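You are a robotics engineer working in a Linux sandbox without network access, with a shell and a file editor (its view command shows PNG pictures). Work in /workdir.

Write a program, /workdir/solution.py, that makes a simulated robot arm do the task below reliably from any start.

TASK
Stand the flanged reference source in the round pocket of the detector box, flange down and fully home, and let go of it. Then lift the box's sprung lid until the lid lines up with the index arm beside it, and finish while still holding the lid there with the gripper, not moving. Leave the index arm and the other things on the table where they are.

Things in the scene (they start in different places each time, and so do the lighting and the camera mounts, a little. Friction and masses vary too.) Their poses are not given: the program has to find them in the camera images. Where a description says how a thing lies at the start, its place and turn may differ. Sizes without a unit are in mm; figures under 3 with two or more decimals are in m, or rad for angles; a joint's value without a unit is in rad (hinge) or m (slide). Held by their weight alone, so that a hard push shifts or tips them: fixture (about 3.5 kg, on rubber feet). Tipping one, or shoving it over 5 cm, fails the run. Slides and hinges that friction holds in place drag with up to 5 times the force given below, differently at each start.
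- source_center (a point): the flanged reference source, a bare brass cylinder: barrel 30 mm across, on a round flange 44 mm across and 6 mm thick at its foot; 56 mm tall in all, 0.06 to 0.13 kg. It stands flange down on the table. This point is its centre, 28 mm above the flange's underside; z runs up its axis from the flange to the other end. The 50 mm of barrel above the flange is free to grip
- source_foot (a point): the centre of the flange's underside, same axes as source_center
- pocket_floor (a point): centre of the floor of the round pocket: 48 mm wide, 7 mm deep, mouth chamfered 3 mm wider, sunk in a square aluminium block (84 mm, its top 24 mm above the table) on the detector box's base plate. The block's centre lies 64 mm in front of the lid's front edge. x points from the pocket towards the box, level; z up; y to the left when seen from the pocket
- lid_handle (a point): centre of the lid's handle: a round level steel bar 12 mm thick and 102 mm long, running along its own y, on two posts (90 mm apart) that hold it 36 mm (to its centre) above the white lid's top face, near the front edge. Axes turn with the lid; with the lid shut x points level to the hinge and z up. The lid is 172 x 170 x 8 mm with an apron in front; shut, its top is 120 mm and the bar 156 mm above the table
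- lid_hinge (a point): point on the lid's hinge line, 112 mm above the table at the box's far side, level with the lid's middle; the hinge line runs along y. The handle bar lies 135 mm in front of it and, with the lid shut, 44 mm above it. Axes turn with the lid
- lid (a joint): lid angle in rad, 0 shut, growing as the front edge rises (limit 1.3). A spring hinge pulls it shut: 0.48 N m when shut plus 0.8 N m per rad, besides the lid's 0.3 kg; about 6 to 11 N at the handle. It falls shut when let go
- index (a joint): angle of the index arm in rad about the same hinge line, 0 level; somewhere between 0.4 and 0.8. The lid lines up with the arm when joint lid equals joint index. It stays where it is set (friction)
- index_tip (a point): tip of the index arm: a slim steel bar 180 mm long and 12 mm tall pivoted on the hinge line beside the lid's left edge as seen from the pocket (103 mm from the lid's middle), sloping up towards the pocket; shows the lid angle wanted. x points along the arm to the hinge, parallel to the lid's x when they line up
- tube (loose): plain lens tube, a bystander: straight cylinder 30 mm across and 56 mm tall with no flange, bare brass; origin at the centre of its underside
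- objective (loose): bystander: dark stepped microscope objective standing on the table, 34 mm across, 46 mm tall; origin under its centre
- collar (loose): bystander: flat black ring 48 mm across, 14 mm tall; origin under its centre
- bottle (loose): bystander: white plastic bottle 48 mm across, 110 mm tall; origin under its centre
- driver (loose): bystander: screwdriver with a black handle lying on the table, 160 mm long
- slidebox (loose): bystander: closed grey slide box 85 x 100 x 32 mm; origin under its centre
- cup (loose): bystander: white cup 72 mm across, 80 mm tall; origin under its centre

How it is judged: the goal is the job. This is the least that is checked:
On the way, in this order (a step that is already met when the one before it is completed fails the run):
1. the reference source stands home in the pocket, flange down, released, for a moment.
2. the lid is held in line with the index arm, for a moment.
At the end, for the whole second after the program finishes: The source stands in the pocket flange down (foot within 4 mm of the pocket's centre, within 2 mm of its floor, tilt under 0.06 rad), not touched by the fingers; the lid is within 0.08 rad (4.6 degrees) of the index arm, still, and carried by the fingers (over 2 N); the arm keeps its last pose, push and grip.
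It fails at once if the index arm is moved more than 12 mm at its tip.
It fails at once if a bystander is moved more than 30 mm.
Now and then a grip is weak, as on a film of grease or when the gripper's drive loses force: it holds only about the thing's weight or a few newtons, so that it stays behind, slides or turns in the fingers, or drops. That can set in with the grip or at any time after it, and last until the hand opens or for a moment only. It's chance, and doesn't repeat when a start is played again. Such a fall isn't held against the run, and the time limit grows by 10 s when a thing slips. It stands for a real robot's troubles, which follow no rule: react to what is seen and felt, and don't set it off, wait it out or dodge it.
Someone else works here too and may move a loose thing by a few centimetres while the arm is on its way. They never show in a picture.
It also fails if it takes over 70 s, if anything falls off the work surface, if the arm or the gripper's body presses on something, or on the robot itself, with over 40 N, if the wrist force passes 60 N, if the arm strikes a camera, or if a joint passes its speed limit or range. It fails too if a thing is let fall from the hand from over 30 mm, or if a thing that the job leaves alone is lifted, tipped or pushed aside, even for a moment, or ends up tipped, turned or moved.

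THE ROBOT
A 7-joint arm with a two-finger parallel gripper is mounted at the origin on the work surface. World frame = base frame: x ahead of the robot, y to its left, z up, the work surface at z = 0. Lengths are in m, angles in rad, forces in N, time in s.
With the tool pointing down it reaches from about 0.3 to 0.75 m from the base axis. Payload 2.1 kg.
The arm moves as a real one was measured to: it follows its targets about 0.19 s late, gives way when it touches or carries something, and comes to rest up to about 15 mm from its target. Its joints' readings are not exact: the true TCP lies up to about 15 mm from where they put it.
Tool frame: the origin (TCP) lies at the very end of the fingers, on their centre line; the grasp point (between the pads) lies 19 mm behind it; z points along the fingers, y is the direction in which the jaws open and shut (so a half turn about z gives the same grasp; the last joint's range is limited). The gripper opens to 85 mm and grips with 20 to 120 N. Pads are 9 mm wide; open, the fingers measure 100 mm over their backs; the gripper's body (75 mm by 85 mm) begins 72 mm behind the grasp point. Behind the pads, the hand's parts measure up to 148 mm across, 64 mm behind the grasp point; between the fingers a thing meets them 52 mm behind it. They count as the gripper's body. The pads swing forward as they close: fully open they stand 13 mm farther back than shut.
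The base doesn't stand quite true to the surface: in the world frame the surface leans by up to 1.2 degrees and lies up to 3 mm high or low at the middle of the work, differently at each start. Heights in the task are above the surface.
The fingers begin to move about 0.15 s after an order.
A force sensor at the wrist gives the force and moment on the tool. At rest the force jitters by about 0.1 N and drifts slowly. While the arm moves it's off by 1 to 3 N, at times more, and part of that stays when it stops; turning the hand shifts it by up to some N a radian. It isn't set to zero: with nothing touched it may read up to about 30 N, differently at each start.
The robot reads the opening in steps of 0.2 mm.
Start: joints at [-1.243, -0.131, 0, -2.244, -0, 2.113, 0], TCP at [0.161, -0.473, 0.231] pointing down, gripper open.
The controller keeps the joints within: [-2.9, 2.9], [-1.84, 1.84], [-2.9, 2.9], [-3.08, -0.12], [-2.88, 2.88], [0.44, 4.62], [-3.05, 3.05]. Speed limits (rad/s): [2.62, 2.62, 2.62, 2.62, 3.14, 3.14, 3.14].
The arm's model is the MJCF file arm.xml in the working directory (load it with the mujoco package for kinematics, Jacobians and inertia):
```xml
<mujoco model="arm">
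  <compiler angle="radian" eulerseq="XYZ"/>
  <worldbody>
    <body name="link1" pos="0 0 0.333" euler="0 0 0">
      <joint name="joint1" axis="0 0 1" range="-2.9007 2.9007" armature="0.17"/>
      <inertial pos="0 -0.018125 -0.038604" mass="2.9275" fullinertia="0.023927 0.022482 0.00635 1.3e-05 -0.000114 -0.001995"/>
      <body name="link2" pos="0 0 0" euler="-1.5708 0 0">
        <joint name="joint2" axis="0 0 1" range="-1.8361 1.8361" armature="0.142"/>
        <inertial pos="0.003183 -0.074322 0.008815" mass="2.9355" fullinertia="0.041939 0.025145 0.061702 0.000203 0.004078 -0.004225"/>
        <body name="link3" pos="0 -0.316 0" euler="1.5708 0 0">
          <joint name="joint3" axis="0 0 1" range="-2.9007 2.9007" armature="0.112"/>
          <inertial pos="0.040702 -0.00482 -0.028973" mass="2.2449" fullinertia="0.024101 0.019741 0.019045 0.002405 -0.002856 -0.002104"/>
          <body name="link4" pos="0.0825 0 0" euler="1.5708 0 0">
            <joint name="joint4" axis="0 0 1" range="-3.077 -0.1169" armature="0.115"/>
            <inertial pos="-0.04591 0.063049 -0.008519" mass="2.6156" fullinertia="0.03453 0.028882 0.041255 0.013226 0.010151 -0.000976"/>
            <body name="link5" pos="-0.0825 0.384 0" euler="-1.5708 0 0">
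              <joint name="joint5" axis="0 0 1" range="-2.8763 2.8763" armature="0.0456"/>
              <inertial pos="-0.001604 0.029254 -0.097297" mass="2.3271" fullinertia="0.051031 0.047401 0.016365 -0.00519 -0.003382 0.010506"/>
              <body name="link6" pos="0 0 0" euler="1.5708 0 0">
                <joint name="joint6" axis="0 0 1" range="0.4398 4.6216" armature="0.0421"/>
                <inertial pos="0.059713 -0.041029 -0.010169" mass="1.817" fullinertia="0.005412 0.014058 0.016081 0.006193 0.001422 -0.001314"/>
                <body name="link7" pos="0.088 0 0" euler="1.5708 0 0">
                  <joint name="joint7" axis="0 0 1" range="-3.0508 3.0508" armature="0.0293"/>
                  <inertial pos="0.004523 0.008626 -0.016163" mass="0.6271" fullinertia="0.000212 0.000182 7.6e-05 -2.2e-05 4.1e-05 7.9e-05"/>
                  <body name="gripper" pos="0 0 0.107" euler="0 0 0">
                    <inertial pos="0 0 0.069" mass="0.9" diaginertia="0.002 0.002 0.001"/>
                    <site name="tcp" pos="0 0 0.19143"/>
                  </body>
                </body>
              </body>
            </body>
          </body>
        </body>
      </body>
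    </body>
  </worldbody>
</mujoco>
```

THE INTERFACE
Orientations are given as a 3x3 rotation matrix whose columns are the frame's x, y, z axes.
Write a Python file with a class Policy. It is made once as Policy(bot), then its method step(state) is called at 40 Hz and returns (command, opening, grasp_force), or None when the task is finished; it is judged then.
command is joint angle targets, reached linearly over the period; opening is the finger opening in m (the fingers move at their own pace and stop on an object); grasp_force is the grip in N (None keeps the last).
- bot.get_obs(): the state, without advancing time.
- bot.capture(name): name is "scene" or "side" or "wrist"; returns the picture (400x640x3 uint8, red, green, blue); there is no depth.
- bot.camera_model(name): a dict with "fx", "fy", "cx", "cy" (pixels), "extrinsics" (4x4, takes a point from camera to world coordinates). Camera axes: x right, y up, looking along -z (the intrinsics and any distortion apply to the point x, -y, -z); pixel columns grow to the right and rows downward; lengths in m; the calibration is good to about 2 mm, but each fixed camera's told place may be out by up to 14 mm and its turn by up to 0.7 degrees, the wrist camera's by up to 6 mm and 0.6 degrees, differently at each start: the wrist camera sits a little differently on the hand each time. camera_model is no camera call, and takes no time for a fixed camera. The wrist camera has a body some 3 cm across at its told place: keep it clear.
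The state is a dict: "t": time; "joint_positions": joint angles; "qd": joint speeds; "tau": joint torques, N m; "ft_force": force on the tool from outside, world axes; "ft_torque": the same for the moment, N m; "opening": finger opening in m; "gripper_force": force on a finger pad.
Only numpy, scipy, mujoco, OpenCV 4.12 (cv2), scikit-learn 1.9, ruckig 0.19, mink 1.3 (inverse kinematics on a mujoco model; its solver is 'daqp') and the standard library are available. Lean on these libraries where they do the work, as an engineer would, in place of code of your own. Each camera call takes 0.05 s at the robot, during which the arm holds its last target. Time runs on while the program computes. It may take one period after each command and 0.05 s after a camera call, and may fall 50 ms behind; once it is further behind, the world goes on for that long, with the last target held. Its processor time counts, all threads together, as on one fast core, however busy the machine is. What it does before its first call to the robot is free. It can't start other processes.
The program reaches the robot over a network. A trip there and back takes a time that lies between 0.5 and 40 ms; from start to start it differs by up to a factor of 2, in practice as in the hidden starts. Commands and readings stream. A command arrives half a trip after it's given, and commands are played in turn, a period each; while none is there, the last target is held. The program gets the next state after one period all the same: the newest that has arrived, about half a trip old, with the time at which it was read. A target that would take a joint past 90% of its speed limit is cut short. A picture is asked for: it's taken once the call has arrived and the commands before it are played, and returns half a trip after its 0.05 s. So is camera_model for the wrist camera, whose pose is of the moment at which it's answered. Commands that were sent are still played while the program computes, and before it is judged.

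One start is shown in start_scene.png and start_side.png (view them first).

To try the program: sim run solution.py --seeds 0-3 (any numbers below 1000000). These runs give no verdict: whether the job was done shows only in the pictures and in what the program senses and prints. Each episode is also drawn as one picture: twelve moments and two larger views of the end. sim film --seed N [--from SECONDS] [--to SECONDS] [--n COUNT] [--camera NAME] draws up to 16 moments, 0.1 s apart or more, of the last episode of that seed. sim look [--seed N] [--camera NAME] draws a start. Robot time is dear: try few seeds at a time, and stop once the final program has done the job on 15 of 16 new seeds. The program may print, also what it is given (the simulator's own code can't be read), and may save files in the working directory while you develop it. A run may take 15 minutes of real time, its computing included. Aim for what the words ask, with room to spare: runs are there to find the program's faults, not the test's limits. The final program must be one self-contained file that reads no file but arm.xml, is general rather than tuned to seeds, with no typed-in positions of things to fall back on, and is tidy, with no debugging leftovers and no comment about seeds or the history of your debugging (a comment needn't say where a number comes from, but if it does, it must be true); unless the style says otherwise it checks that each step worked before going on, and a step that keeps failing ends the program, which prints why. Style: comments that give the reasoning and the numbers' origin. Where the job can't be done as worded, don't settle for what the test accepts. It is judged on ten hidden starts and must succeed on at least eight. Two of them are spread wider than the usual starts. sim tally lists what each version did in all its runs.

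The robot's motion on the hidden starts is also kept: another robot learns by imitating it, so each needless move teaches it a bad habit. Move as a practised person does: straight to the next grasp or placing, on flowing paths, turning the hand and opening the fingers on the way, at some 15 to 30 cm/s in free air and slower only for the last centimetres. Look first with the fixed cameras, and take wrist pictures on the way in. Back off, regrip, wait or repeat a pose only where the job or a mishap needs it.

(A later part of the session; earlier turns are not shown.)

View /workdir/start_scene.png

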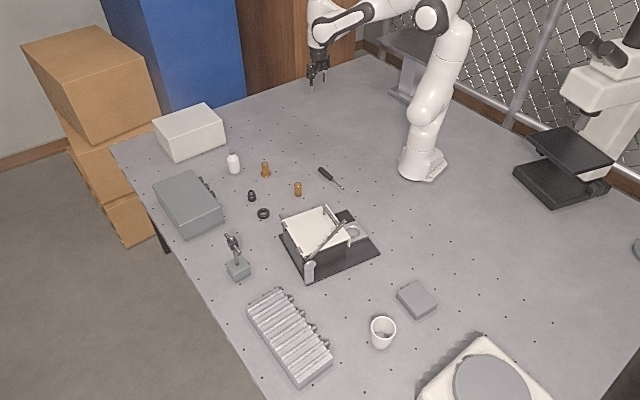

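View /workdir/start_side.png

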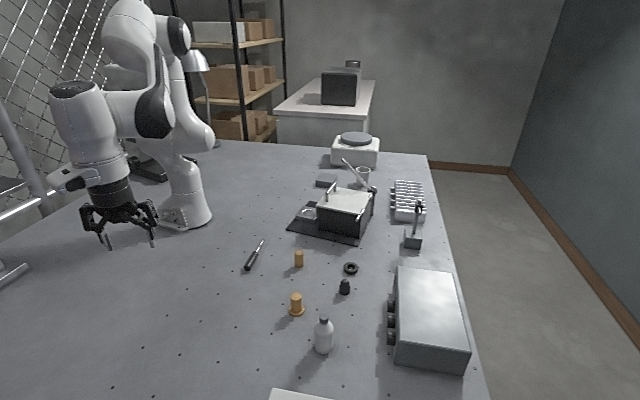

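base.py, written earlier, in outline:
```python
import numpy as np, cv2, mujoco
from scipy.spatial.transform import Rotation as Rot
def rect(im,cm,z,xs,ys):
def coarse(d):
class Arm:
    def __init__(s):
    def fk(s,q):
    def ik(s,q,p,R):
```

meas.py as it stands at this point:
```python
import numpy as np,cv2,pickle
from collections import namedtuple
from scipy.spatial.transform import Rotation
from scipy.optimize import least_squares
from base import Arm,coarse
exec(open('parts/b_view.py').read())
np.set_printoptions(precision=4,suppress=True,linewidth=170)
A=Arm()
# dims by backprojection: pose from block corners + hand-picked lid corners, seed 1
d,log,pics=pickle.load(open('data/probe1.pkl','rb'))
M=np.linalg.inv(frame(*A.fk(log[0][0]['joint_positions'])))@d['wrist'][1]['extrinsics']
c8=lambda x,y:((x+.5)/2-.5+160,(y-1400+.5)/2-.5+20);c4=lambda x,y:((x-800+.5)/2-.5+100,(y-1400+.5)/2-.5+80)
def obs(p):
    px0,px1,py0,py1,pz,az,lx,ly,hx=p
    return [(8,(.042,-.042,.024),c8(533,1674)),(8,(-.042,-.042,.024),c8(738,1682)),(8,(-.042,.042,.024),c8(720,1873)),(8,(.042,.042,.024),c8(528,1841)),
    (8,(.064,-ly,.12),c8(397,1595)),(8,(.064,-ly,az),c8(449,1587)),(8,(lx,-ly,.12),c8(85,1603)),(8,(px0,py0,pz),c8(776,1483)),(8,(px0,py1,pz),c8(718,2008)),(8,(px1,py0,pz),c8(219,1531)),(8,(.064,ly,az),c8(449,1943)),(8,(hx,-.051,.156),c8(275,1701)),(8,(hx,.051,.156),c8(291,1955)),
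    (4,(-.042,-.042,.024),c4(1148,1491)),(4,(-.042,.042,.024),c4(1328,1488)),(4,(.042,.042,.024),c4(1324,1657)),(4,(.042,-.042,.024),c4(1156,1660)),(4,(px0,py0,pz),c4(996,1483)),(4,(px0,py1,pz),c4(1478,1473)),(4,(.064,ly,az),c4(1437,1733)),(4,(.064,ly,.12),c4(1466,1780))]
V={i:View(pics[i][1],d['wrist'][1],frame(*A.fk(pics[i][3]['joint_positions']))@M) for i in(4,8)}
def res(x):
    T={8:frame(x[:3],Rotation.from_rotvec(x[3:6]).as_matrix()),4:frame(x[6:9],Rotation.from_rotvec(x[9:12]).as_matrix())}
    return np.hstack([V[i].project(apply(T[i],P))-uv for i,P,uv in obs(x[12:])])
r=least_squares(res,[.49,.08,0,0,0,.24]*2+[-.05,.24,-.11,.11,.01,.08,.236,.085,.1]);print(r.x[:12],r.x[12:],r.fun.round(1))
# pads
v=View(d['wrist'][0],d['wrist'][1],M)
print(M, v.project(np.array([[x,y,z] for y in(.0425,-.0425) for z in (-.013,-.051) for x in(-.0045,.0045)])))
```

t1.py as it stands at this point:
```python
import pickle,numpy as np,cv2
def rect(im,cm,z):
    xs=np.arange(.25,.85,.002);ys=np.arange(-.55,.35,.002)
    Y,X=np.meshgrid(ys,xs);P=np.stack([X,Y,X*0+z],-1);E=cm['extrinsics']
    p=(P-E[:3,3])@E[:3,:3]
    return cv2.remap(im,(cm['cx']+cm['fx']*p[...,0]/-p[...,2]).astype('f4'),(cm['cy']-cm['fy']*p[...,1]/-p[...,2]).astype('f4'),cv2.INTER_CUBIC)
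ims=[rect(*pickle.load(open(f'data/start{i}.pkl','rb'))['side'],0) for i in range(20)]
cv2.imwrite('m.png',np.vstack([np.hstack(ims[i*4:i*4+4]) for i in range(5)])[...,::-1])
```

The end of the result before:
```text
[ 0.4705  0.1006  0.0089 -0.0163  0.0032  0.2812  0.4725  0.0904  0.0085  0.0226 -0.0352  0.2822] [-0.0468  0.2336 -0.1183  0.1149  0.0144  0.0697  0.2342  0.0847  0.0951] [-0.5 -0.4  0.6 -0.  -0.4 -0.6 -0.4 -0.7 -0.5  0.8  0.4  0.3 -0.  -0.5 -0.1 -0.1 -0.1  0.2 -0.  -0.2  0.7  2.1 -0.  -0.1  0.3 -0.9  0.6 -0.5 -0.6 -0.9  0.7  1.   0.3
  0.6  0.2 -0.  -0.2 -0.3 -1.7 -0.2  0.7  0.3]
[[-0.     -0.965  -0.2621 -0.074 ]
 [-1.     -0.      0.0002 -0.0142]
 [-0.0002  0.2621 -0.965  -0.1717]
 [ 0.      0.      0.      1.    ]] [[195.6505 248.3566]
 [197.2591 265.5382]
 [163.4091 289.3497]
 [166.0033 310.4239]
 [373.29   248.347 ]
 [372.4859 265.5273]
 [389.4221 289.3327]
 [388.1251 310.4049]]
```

```bash
cd /workdir; cat > pads.py <<'E'
import numpy as np,cv2,pickle
from collections import namedtuple
from scipy.spatial.transform import Rotation
from base import Arm
exec(open('parts/b_view.py').read())
np.set_printoptions(precision=2,suppress=True,linewidth=170)
A=Arm()
def pads(o,z0=-.013,L=.038):
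    e=[]
    for s in(1,-1):
        y=s*o/2
        e+=[edge((.0045,y,z0-.002),(.0045,y,z0-L+.002),(1,0,0),.002),edge((-.0035,y,z0),(.0035,y,z0),(0,0,1),.0007)]
    return np.concatenate(e)
ims=[];R=[]
for i in range(20):
    d=pickle.load(open(f'data/start{i}.pkl','rb'))
    M=np.linalg.inv(frame(*A.fk(d['st']['joint_positions'])))@d['wrist'][1]['extrinsics']
    v=View(*d['wrist'],M);o=pads(d['st']['opening']);g=np.arange(-.012,.0121,.001);sh=level_grid(g,g,0).reshape(-1,3)
    s=slide_outline(v,v.light,o,np.eye(4),sh)
    f=fit_outline(v,v.light,o,frame(sh[s.argmax()]),[.01]*3+[.0005,.0005,.006],(5,3,2))
    R.append(np.r_[f.pose[:3,3]*1e3,np.degrees(Rotation.from_matrix(f.pose[:3,:3]).as_rotvec())]);print(i,R[-1],f[1:],d['st']['opening'])
    im=cv2.resize(d['wrist'][0][235:345,130:450,::-1],None,fx=5,fy=5,interpolation=cv2.INTER_CUBIC)
    for y in(.0427,-.0427):
        P=v.project(apply(f.pose,[(-.0045,y,-.013),(.0045,y,-.013),(.0045,y,-.051),(-.0045,y,-.051)]))
        cv2.polylines(im,[((P-(130,235)+.5)*5).astype('i4')],True,(0,255,0))
    ims.append(im)
print(np.mean(R,0),np.std(R,0));cv2.imwrite('m.png',np.vstack(ims[:2]))
E
python pads.py
```

View /workdir/m.png

```text
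0 [ 2.33 -1.82 -4.11 -0.   -0.   -0.26] (np.float64(0.8518518518518519), 54) 0.085428
1 [ 1.77  3.92 -3.08 -0.    0.   -0.06] (np.float64(0.8518518518518519), 54) 0.085428
2 [ 3.42 -0.95 -1.06  0.    0.    0.26] (np.float64(0.9259259259259259), 54) 0.085428
3 [-1.21 -0.2  -4.84 -0.   -0.   -0.06] (np.float64(0.8703703703703703), 54) 0.085428
4 [-4.33 -2.16 -3.12  0.    0.   -0.06] (np.float64(0.6111111111111112), 54) 0.085428
5 [-5.22 -1.5   0.53  0.    0.    0.2 ] (np.float64(0.9074074074074074), 54) 0.085428
6 [-0.64 -2.07 -6.88 -0.   -0.   -0.06] (np.float64(0.7962962962962963), 54) 0.085428
7 [-0.29  1.4  -3.75 -0.    0.   -0.01] (np.float64(0.8888888888888888), 54) 0.085428
8 [ 0.54  2.06 -2.24  0.    0.    0.  ] (np.float64(0.7222222222222222), 54) 0.085428
9 [-0.91 -2.49 -3.45  0.   -0.    0.05] (np.float64(0.9814814814814815), 54) 0.085428
10 [ 2.73  3.58  0.29 -0.   -0.    0.01] (np.float64(0.8333333333333334), 54) 0.085428
11 [ 3.93 -1.95  0.4   0.    0.    0.21] (np.float64(0.7962962962962963), 54) 0.085428
12 [-2.99  0.47 -5.97 -0.   -0.    0.03] (np.float64(0.8333333333333334), 54) 0.085428
13 [-0.71 -3.2  -4.4   0.    0.    0.23] (np.float64(0.8888888888888888), 54) 0.085428
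14 [ 1.54 -1.37 -3.05 -0.   -0.   -0.01] (np.float64(0.9259259259259259), 54) 0.085428
15 [-1.7   5.42 -5.73  0.    0.    0.02] (np.float64(0.7962962962962963), 54) 0.085428
16 [ 2.34  0.87 -4.75  0.    0.    0.05] (np.float64(0.8333333333333334), 54) 0.085428
17 [-4.5   0.83 -5.43  0.    0.    0.33] (np.float64(0.8703703703703703), 54) 0.085428
18 [-4.65 -0.93  0.    0.    0.    0.  ] (np.float64(0.5185185185185185), 54) 0.085428
19 [ 0.39  3.   -1.52  0.   -0.    0.18] (np.float64(0.8148148148148148), 54) 0.085428
[-0.41  0.14 -3.11  0.    0.    0.05] [2.75 2.37 2.21 0.   0.   0.14]
```

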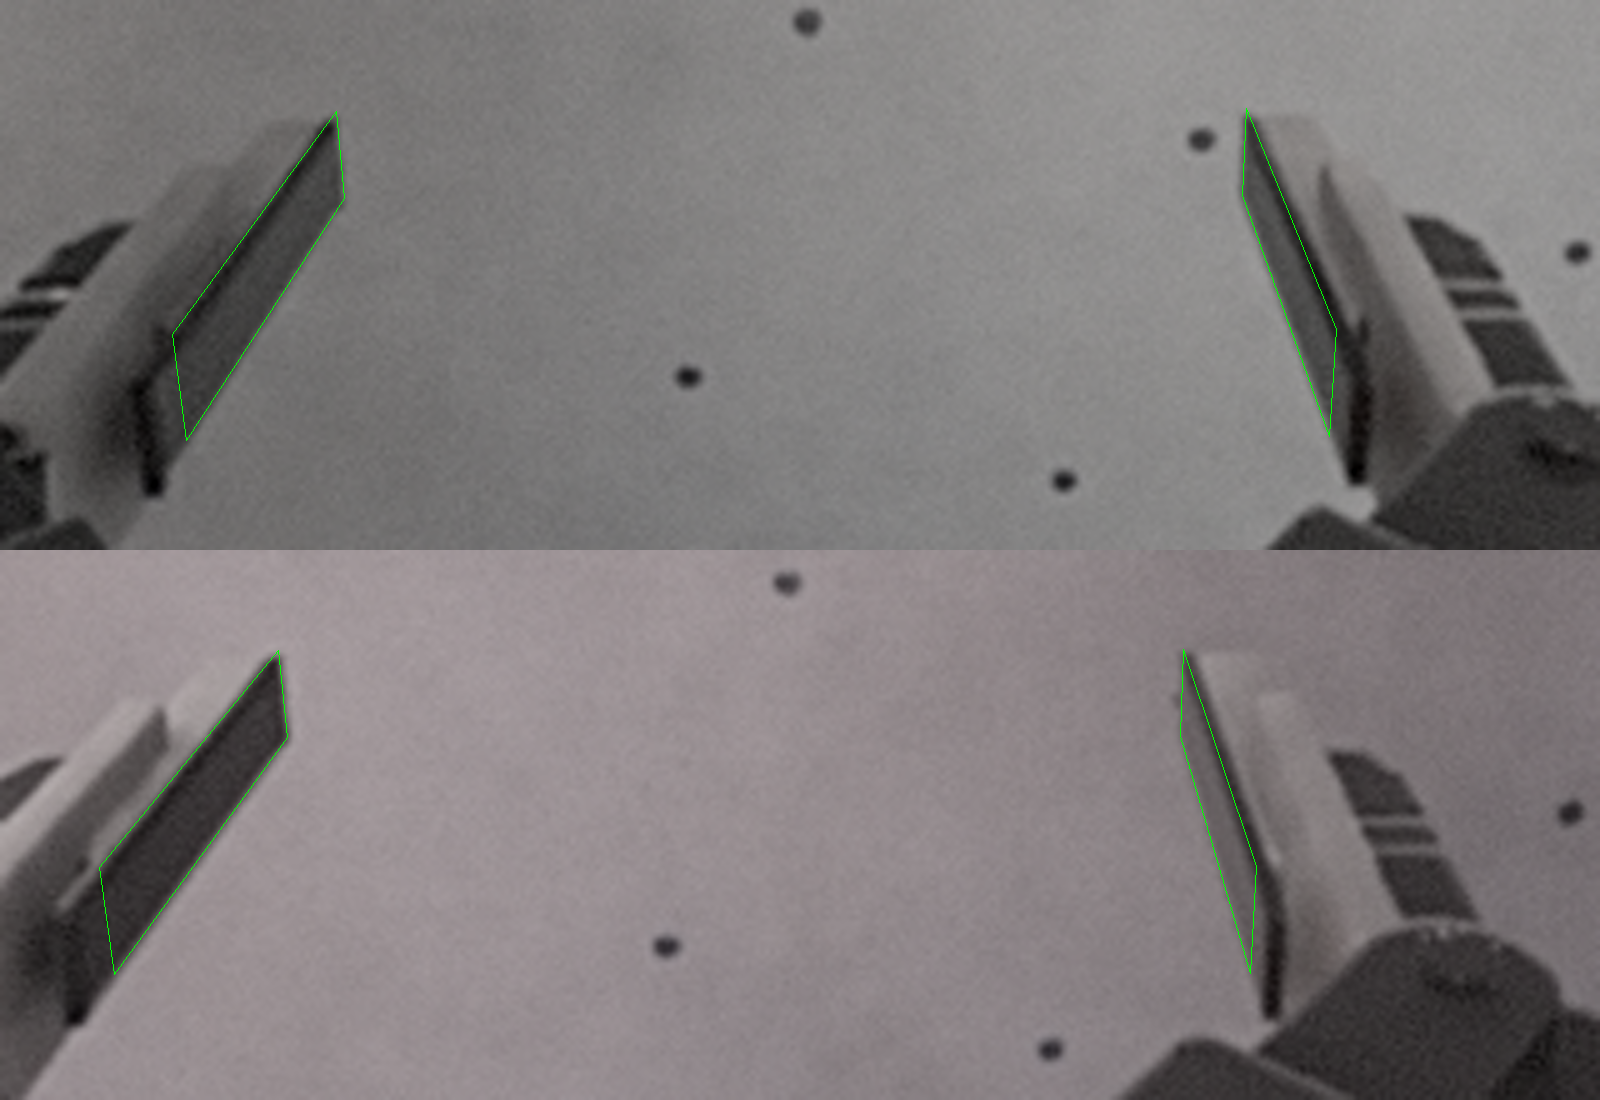

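```bash
cd /workdir; cat > parts/a_head.py <<'E'
"""Seat the flanged source in the detector box's pocket, then hold the lid at the index arm.

The fixed cameras give the rough layout and the index angle. They and the joint readings
are each out by a centimetre or more, while the pocket forgives about 3 mm, so every
approach is finished on wrist pictures: those place the goal relative to the fingers, and
the errors cancel over the last few centimetres. Things are found by fitting their known
outlines to the edges in a picture.

Lengths are in m and angles in rad. Sizes are the task's unless marked as measured.
"""
from collections import deque, namedtuple

import cv2
import mujoco
import numpy as np
from scipy.interpolate import BPoly
from scipy.spatial.transform import Rotation

cv2.setNumThreads(1)  # processor time is charged for all threads together

PERIOD = 0.025
UP = np.array([0.0, 0.0, 1.0])

# The source, from the centre of its underside.
BARREL_RADIUS, FLANGE_RADIUS, FLANGE_HEIGHT, SOURCE_HEIGHT = 0.015, 0.022, 0.006, 0.056

# The box frame lies on the table under the pocket: x towards the box, z up.
BLOCK_HALF, BLOCK_TOP, POCKET_FLOOR = 0.042, 0.024, 0.017
LID_FRONT, LID_BACK, LID_HALF, LID_TOP, LID_UNDERSIDE = 0.064, 0.236, 0.085, 0.120, 0.112
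INDEX_Y, INDEX_LENGTH = 0.103, 0.180
BAR_RADIUS, BAR_FROM_HINGE = 0.006, np.array([-0.135, 0.0, 0.044])
# Measured in wrist pictures: the hinge's x, the base plate and the apron's lower edge.
HINGE = np.array([0.230, 0.0, 0.112])
PLATE_FRONT, PLATE_BACK, PLATE_HALF, PLATE_TOP, APRON_EDGE = -0.047, 0.234, 0.116, 0.012, 0.070

# The hand.
PAD_HALF_WIDTH, PAD_SWING, FULL_OPENING = 0.0045, 0.013, 0.085


class TaskFailed(Exception):
    """A step that could not be made to work."""


E
cat > parts/c_percept.py <<'E'
# ---------------------------------------------------------------- the wrist camera

def calibrate_mount(view, opening):
    """The camera's true pose on the hand, from the open pads. `view` is in the tool frame."""
    edges = []
    tip, root = -PAD_SWING, -PAD_SWING - 0.038
    for side in (1, -1):
        y, x = side * opening / 2, PAD_HALF_WIDTH
        back = y + side * 0.001  # the dark rubber is about 1 mm thick (measured)
        edges += [edge((x, y, tip), (x, y, root), (1, 0, 0), 0.002),
                  edge((-x, back, tip), (-x, back, root), (0, side, 0), 0.002),
                  edge((-0.8 * x, y, tip), (0.8 * x, y, tip), UP, 0.0006)]
    outline = np.concatenate(edges)
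    span = np.arange(-0.009, 0.0091, 0.001)  # the told mount is within 6 mm and 0.6 degrees
    shifts = np.concatenate([level_grid(span, span, z).reshape(-1, 3) for z in span[::3]])
    start = shifts[np.argmax(slide_outline(view, view.light, outline, frame(), shifts))]
    fit = fit_outline(view, view.light, outline, frame(start),
                      (0.01, 0.01, 0.01, 5e-4, 5e-4, 0.005), (3, 2, 2), min_step=0.04)
    if fit.support < 0.4:
        raise TaskFailed("the wrist camera does not show the finger pads")
    return np.linalg.inv(fit.pose) @ view.pose


def hide_hand(view, tool, opening):
    """Mask the fingers and the linkage behind them (outlines measured in wrist pictures)."""
    half = opening / 2
    shapes = [[(-0.020, y, -0.068) for y in (-0.2, 0.2)] + [(0.1, y, -0.068) for y in (-0.2, 0.2)]]
    for side in (1, -1):
        shapes.append([(x * width, side * (half + y), z) for x in (-1, 1)
                       for width, depth, z in ((0.007, 0.011, 0.0), (0.016, 0.022, -0.06))
                       for y in (-0.002, depth)])
    for shape in shapes:
        corners = view.project(apply(tool, shape)).astype(np.int32)
        cv2.fillConvexPoly(view.hidden, cv2.convexHull(corners), 1.0)


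# ---------------------------------------------------------------- the box

def lid_frame(angle):
    """The frame at the hinge that turns with the lid (or the index arm), in the box frame."""
    return frame(HINGE, turn("y", angle))


def behind_box(points, eye):
    """Which points the shut box hides from `eye` (slab test, box frame)."""
    corners = np.array([(LID_FRONT + 0.002, 0.002 - LID_HALF, 0),
                        (LID_BACK - 0.002, LID_HALF - 0.002, LID_TOP - 0.002)])
    crossings = (corners[:, None] - points) / (eye - points + 1e-12)
    enter, leave = crossings.min(axis=0).max(axis=1), crossings.max(axis=0).min(axis=1)
    return (enter < leave) & (leave > 0)


def box_outline(view, pose, spacing):
    """The shut box's edges that have a sure bright side, as seen from `view`."""
    eye = apply(np.linalg.inv(pose), view.eye)
    # Where a white side of the lid is in sight, its lower edge is the one with contrast.
    front = APRON_EDGE if eye[0] < LID_FRONT else LID_TOP
    across = [(LID_FRONT, LID_HALF, front, 1), (LID_BACK, 0.04, LID_TOP, -1),
              (PLATE_FRONT, PLATE_HALF, PLATE_TOP, -1), (PLATE_BACK, PLATE_HALF, PLATE_TOP, 1),
              (-BLOCK_HALF, BLOCK_HALF, BLOCK_TOP, 1), (BLOCK_HALF, BLOCK_HALF, BLOCK_TOP, -1)]
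    edges = [edge((x, -y, z), (x, y, z), (bright, 0, 0), spacing / (2 if z == BLOCK_TOP else 1))
             for x, y, z, bright in across]
    for side in (1, -1):
        rim = LID_UNDERSIDE if side * eye[1] > LID_HALF else LID_TOP
        along = [(LID_FRONT, LID_BACK, LID_HALF, rim, -1),
                 (PLATE_FRONT, PLATE_BACK, PLATE_HALF, PLATE_TOP, 1),
                 (-BLOCK_HALF, BLOCK_HALF, BLOCK_HALF, BLOCK_TOP, -1)]
        edges += [edge((x0, side * y, z), (x1, side * y, z), (0, side * bright, 0),
                       spacing / (2 if z == BLOCK_TOP else 1)) for x0, x1, y, z, bright in along]
    outline = np.concatenate(edges)
    return outline[~behind_box(outline[:, 0], eye)]


def find_lid_centre(views):
    """The lid is the one patch of its size that is bright, at its height, in every view."""
    cell = 0.01
    xs, ys = np.arange(0.25, 0.95, cell), np.arange(-0.6, 0.6, cell)  # the arm's workspace
    grid = level_grid(xs, ys, LID_TOP)
    maps = [sample(view.light, view.project(grid)) for view in views]
    bright = np.min([m - np.median(m) for m in maps], axis=0)
    score = cv2.blur(bright, (15, 15)) - cv2.blur(bright, (25, 25))
    return grid[np.unravel_index(np.argmax(score), score.shape)] * (1, 1, 0)


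def find_box(views):
    """The box's pose according to each fixed camera: each has its own mounting error."""
    centre = find_lid_centre(views)
    span = np.arange(-0.035, 0.0351, 0.007)
    shifts = level_grid(span, span, 0.0).reshape(-1, 3)
    # The pocket can only be served if it faces the robot's half of the table.
    poses = [frame(centre, turn("z", yaw)) @ frame((-(LID_FRONT + LID_BACK) / 2, 0, 0))
             for yaw in np.arange(-1.2, 1.21, 0.06)]
    scores = np.array([[slide_outline(view, view.light, box_outline(view, pose, 0.02), pose, shifts)
                        for view in views] for pose in poses])
    best = np.argmax(scores.max(axis=2).sum(axis=1))
    fits = []
    for view, score in zip(views, scores[best]):
        pose = frame(shifts[np.argmax(score)]) @ poses[best]
        fits.append(fit_outline(view, view.light, box_outline(view, pose, 0.008), pose,
                                (0.02, 0.02, 0.002, 0.005, 0.005, 0.1), (4, 3, 2)))
    if max(fit.support for fit in fits) < 0.5:
        raise TaskFailed("the fixed cameras do not show the detector box")
    return [fit.pose for fit in fits]


INDEX_ANGLES = np.arange(0.33, 0.87, 0.004)  # its range is 0.4 to 0.8


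def index_evidence(view, box):
    """For each of INDEX_ANGLES, how clearly a slim bar stands out along that whole ray."""
    distances = np.linspace(0.04, INDEX_LENGTH - 0.005, 36)
    rays = np.stack([-np.cos(INDEX_ANGLES), 0 * INDEX_ANGLES, np.sin(INDEX_ANGLES)], axis=1)
    points = apply(box, HINGE + (0, INDEX_Y, 0) + rays[:, None] * distances[:, None])
    pixels = view.project(points)
    normals = unit((pixels[:, -1:] - pixels[:, :1])[..., ::-1] * (1, -1))
    half_width = 0.006 * view.focal[0] / np.linalg.norm(points - view.eye, axis=2, keepdims=True)

    def band(offsets):
        values = np.mean([sample(view.light, pixels + normals * o) for o in offsets], axis=0)
        return values.reshape(len(rays), 9, 4).mean(axis=2)

    bar = band((-half_width / 2, 0, half_width / 2))
    above, below = band((half_width + 1.2,)) - bar, band((-half_width - 1.2,)) - bar
    # Steel may be darker or brighter than what is behind it, but differs from both sides.
    return np.sqrt(np.minimum(np.minimum(abs(above), abs(below)), 0.2)).mean(axis=1)


# ---------------------------------------------------------------- the source

def cylinder_silhouette(radius, bottom, top, eye):
    """Silhouette of an upright cylinder from `eye`, with its inside as the bright side."""
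    angles = np.linspace(0, 2 * np.pi, 48, endpoint=False)
    outward = np.stack([np.cos(angles), np.sin(angles), 0 * angles], axis=1)
    heights = np.where(outward @ eye > radius, bottom, top)
    parts = [np.stack([radius * outward + np.outer(heights, UP), np.cross(UP, outward), -outward],
                      axis=1)]
    distance = np.hypot(*eye[:2])
    if distance > 2 * radius:
        for side in (1, -1):
            out = turn("z", side * np.arccos(radius / distance)) @ unit(eye * (1, 1, 0))
            parts.append(edge(radius * out + bottom * UP, radius * out + top * UP, -out, 0.005))
    return np.concatenate(parts)


def brass_outline(view, pose, flanged):
    """Silhouette of the source, or of the plain tube that looks like it."""
    eye = apply(np.linalg.inv(pose), view.eye)
    barrel = cylinder_silhouette(BARREL_RADIUS, 0, SOURCE_HEIGHT, eye)
    if not flanged:
        return barrel

    def clear_of(outline, radius, height):
        points = outline[:, None, 0]
        share = (np.linspace(0, height, 12)[:, None] - points[..., 2:]) / (eye[2] - points[..., 2:])
        sight_lines = (points + share * (eye - points))[..., :2]
        return outline[np.linalg.norm(sight_lines, axis=2).min(axis=1) > radius + 0.001]

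    flange = cylinder_silhouette(FLANGE_RADIUS, 0, FLANGE_HEIGHT, eye)
    return np.concatenate([clear_of(barrel, FLANGE_RADIUS, FLANGE_HEIGHT),
                           clear_of(flange, BARREL_RADIUS, SOURCE_HEIGHT)])


BRASS_LEVEL = 0.09  # measured: brass reads about 0.15 to 0.4, the grey things near 0


def brass_spots(view, ground=0.0):
    """Rough feet of the brass-coloured things of about the source's size within reach."""
    mask = cv2.morphologyEx((view.brass > BRASS_LEVEL).astype(np.uint8), cv2.MORPH_CLOSE,
                            np.ones((3, 3), np.uint8))
    _, _, stats, centres = cv2.connectedComponentsWithStats(mask)
    spots = []
    for area, centre in zip(stats[1:, cv2.CC_STAT_AREA], centres[1:]):
        if area < 12:
            continue
        middle = view.at_height(centre, ground + SOURCE_HEIGHT / 2)
        size = np.sqrt(area) * np.linalg.norm(middle - view.eye) / view.focal[0]
        if 0.015 < size < 0.085 and middle[0] > 0.1 and 0.25 < np.hypot(*middle[:2]) < 0.85:
            spots.append(middle - UP * SOURCE_HEIGHT / 2)
    return spots


def fit_brass(view, spot, flanged, height_spread):
    """Fit the source's or the tube's silhouette to the brass near `spot`."""
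    outline = brass_outline(view, frame(spot), flanged)
    span = np.arange(-0.015, 0.0151, 0.003)
    shifts = level_grid(span, span, 0.0).reshape(-1, 3)
    pose = frame(spot + shifts[np.argmax(slide_outline(view, view.brass, outline, frame(spot), shifts))])
    radius = BARREL_RADIUS * view.focal[0] / np.linalg.norm(spot - view.eye)  # in pixels
    return fit_outline(view, view.brass, brass_outline(view, pose, flanged), pose,
                       (0.02, 0.02, height_spread, 1e-4, 1e-4, 1e-4),
                       (max(2, round(radius / 3)), max(2, round(radius / 5)), 2), min_step=0.025)


E
cat > tv.py <<'E'
import pickle,time,sys
for p in('a_head','b_view','c_percept'):exec(open(f'parts/{p}.py').read())
from base import Arm as BA
np.set_printoptions(precision=2,suppress=True,linewidth=190)
A=BA()
P6=lambda T:np.r_[T[:3,3]*1e3,np.degrees(Rotation.from_matrix(T[:3,:3]).as_euler('xyz'))]
def mount(d):
    M=np.linalg.inv(frame(*A.fk(d['st']['joint_positions'])))@d['wrist'][1]['extrinsics']
    return M,calibrate_mount(View(*d['wrist'],M),d['st']['opening'])
def draw(pic,px,c,half,k):
    c=np.round(c).astype(int);W=np.array([[k,0,-k*(c[0]-half[0])],[0,k,-k*(c[1]-half[1])]],float)
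    im=cv2.warpAffine(np.ascontiguousarray(pic[...,::-1]),W,(int(2*half[0]*k),int(2*half[1]*k)),flags=cv2.INTER_CUBIC)
    for p in px: cv2.circle(im,tuple(np.round(W@np.r_[p,1]).astype(int).tolist()),1,(0,0,255),-1)
    return im
def mosaic(ims,n,fn='m.png'):
    ims=ims+[ims[0]*0]*(-len(ims)%n);cv2.imwrite(fn,np.vstack([np.hstack(ims[i:i+n]) for i in range(0,len(ims),n)]))
E
cat > t4.py <<'E'
exec(open('tv.py').read())
ims=[]
for i in range(20):
    d=pickle.load(open(f'data/start{i}.pkl','rb'));t=time.process_time();M,M2=mount(d)
    V=[View(*d[k]) for k in('scene','side')];B=find_box(V);ev=[index_evidence(v,b) for v,b in zip(V,B)];a=INDEX_ANGLES[np.argmax(sum(ev))]
    print(i,(M-M2)[:3,3]*1e3,P6(B[0]),P6(B[1]),np.array([INDEX_ANGLES[e.argmax()] for e in ev]+[a]+[e.max()-np.median(e) for e in ev]),round(time.process_time()-t,2))
    for k,v,b in zip(('scene','side'),V,B):
        px=list(v.project(apply(b,box_outline(v,b,.015)[:,0])))+list(v.project(apply(b@lid_frame(a),[(-x,.103,0) for x in(0,.09,.18)])))
        ims.append(draw(d[k][0],px,v.project(apply(b,(.11,0,.1))),(65,52),3))
        print('    ',k,[(f.pose[:2,3].round(3).tolist(),round(float(f.support),2),round(float(g.support),2)) for s in brass_spots(v) for f,g in[(fit_brass(v,s,True,1e-4),fit_brass(v,s,False,1e-4))]])
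mosaic(ims[1::2],5);mosaic(ims[::2],5,'m1.png')
E
python t4.py
```

View /workdir/m.png

View /workdir/m1.png

```text
0 [ 2.56 -1.6  -4.21] [459.51  82.98   0.47   0.16   0.1  -16.89] [475.07  93.76   0.21  -0.11   0.24 -17.54] [0.81 0.79 0.79 0.2  0.1 ] 0.15
     scene [([0.566, -0.312], 0.49, 0.89), ([0.497, -0.127], 0.5, 0.5)]
     side [([0.517, -0.125], 0.49, 0.66), ([0.581, -0.31], 0.42, 0.8)]
1 [ 2.87  3.69 -3.76] [488.56 113.13   0.92  -0.     0.06  16.46] [468.69  86.57  -1.62  -0.19   0.11  14.87] [0.71 0.53 0.61 0.08 0.1 ] 0.15
     scene [([0.549, -0.334], 0.74, 0.63), ([0.542, -0.167], 0.42, 0.89)]
     side [([0.529, -0.183], 0.19, 0.69), ([0.537, -0.36], 0.63, 0.67)]
2 [ 4.39 -1.08 -1.09] [427.61 132.82   0.45   0.05  -0.26 -13.4 ] [434.31 114.82  -0.05   0.03  -0.28 -13.01] [0.76 0.66 0.77 0.12 0.13] 0.15
     scene [([0.57, -0.359], 0.71, 0.71), ([0.502, -0.23], 0.36, 0.71)]
     side [([0.504, -0.255], 0.44, 0.7), ([0.572, -0.398], 0.52, 0.81)]
3 [-0.29  0.   -4.87] [472.5   44.56   1.67  -0.03   0.13   3.31] [468.73  15.51   0.43   0.15  -0.12   2.16] [0.47 0.41 0.41 0.11 0.13] 0.14
     scene [([0.492, -0.357], 0.43, 0.77), ([0.485, -0.159], 0.7, 0.71)]
     side [([0.487, -0.17], 0.52, 0.64), ([0.492, -0.375], 0.28, 0.4)]
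4 [-1.07 -0.56  1.08] [452.16 188.     0.18  -0.03   0.22 -14.06] [470.87 192.99   1.2   -0.09  -0.02 -15.23] [0.65 0.65 0.65 0.12 0.1 ] 0.14
     scene [([0.471, -0.394], 0.46, 0.81), ([0.406, -0.111], 0.68, 0.83)]
     side [([0.412, -0.097], 0.59, 0.6), ([0.472, -0.371], 0.16, 0.59)]
5 [-3.97 -1.62  0.52] [423.44  42.83   0.28   0.1   -0.04  -7.  ] [412.13  64.81   1.19   0.21   0.1   -6.73] [0.46 0.51 0.47 0.09 0.14] 0.14
     scene [([0.569, -0.353], 0.4, 0.86), ([0.566, -0.238], 0.63, 0.83)]
     side [([0.563, -0.259], 0.26, 0.41), ([0.568, -0.375], 0.25, 0.27)]
6 [-0.29 -1.81 -6.43] [470.39  71.92   0.72  -0.03   0.13  -3.42] [463.73  89.21  -0.51  -0.17   0.03  -3.71] [0.83 0.84 0.84 0.19 0.15] 0.14
     scene [([0.415, -0.324], 0.78, 0.57), ([0.558, -0.208], 0.46, 0.86)]
     side [([0.549, -0.192], 0.37, 0.7), ([0.405, -0.307], 0.61, 0.57)]
7 [ 0.57  1.48 -3.85] [426.13 222.11   1.05  -0.04  -0.06  -8.74] [440.95 227.68   0.22  -0.05  -0.2   -7.81] [0.67 0.34 0.71 0.12 0.1 ] 0.15
     scene [([0.517, -0.303], 0.71, 0.54), ([0.507, -0.208], 0.41, 0.64)]
     side [([0.512, -0.204], 0.22, 0.56), ([0.523, -0.314], 0.47, 0.56)]
8 [ 1.51  1.84 -2.86] [422.84 207.2    0.76  -0.    -0.04   9.74] [396.93 183.69  -0.93  -0.3    0.01   9.77] [0.87 0.77 0.77 0.17 0.12] 0.14
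     scene [([0.504, -0.417], 0.4, 0.81), ([0.48, -0.292], 0.49, 0.81)]
     side [([0.476, -0.294], 0.6, 0.77), ([0.499, -0.413], 0.33, 0.6)]
9 [-0.47 -2.64 -3.35] [426.61  99.67   0.7    0.02   0.03  10.35] [403.85  86.87  -0.5   -0.21   0.14  10.42] [0.73 0.72 0.73 0.07 0.28] 0.14
     scene [([0.598, -0.282], 0.6, 0.73), ([0.554, -0.231], 0.33, 0.67)]
     side [([0.584, -0.298], 0.59, 0.71)]
10 [3.75 3.61 0.03] [469.17 131.21  -0.28   0.13  -0.03 -11.96] [462.46 152.21   1.24  -0.15  -0.04 -12.96] [0.69 0.64 0.64 0.14 0.08] 0.12
     scene [([0.569, -0.311], 0.29, 0.66), ([0.458, -0.211], 0.72, 0.57)]
     side [([0.446, -0.208], 0.48, 0.84), ([0.565, -0.298], 0.38, 0.43)]
11 [ 4.89 -2.06  0.28] [445.52  38.39   0.34  -0.09  -0.   -16.25] [448.29  48.19   2.12  -0.    -0.01 -14.42] [0.43 0.45 0.45 0.25 0.04] 0.14
     scene [([0.537, -0.427], 0.56, 0.79), ([0.636, -0.21], 0.55, 0.74)]
     side [([0.641, -0.191], 0.56, 0.53), ([0.545, -0.404], 0.42, 0.77)]
12 [-2.75  0.4  -5.89] [417.43 140.79   2.2   -0.06   0.09 -10.32] [394.63 135.17   0.36  -0.12  -0.13 -10.56] [0.49 0.53 0.53 0.14 0.17] 0.14
     scene [([0.596, -0.376], 0.78, 0.63), ([0.485, -0.213], 0.38, 0.71)]
     side [([0.473, -0.187], 0.26, 0.74), ([0.579, -0.354], 0.47, 0.41)]
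13 [ 0.16 -3.28 -4.36] [431.03 191.98   0.48  -0.11  -0.12  -7.65] [422.46 207.67  -0.57  -0.06   0.23  -7.87] [0.39 0.5  0.5  0.12 0.11] 0.13
     scene [([0.511, -0.376], 0.31, 0.64), ([0.451, -0.19], 0.6, 0.76)]
     side [([0.44, -0.184], 0.53, 0.81), ([0.513, -0.36], 0.37, 0.6)]
14 [ 1.77 -1.38 -3.02] [486.29 -18.77   1.87  -0.02   0.19  13.88] [470.15 -65.41   0.4    0.1    0.02  11.75] [0.8  0.62 0.65 0.09 0.08] 0.13
     scene [([0.465, -0.292], 0.7, 0.76), ([0.51, -0.183], 0.47, 0.56)]
     side [([0.497, -0.21], 0.35, 0.69), ([0.455, -0.327], 0.61, 0.57)]
15 [-0.88  5.41 -5.98] [414.   146.08   1.42  -0.1   -0.26 -14.48] [419.69 124.23   0.78  -0.06   0.03 -16.21] [0.81 0.56 0.7  0.11 0.09] 0.15
     scene [([0.432, -0.298], 0.73, 0.7), ([0.539, -0.347], 0.3, 0.76)]
     side [([0.432, -0.332], 0.69, 0.64), ([0.543, -0.363], 0.2, 0.46)]
16 [ 2.98  0.86 -4.82] [442.41 174.83   1.42  -0.11  -0.13  -3.96] [427.24 136.84   0.23  -0.1   -0.05  -3.74] [0.74 0.68 0.7  0.15 0.11] 0.14
     scene [([0.505, -0.453], 0.63, 0.87), ([0.434, -0.208], 0.51, 0.71)]
     side [([0.425, -0.228], 0.29, 0.73), ([0.505, -0.49], 0.86, 0.76)]
17 [-3.48  0.67 -5.58] [503.17 -49.26  -0.32   0.13  -0.34  -4.19] [478.   -52.82  -0.75  -0.11   0.04  -4.13] [0.54 0.54 0.54 0.11 0.16] 0.13
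     scene [([0.394, -0.405], 0.64, 0.59), ([0.507, -0.246], 0.41, 0.57)]
     side [([0.494, -0.285], 0.31, 0.61), ([0.363, -0.422], 0.58, 0.59)]
18 [ 3.52 -1.03 -6.2 ] [386.64 250.66   0.62   0.04  -0.23 -13.87] [377.34 252.9    1.52   0.12  -0.   -10.92] [0.87 0.81 0.82 0.16 0.18] 0.13
     scene [([0.515, -0.3], 0.68, 0.59), ([0.546, -0.162], 0.4, 0.74)]
     side [([0.536, -0.157], 0.46, 0.71), ([0.506, -0.309], 0.53, 0.49)]
19 [ 1.13  2.92 -1.61] [368.57 260.55   0.77   0.03  -0.07 -14.96] [385.59 250.74   1.78   0.03  -0.01 -13.71] [0.52 0.5  0.51 0.1  0.15] 0.14
     scene [([0.433, -0.445], 0.51, 0.7), ([0.518, -0.216], 0.48, 0.67)]
     side [([0.531, -0.206], 0.23, 0.6), ([0.453, -0.454], 0.63, 0.49)]
```

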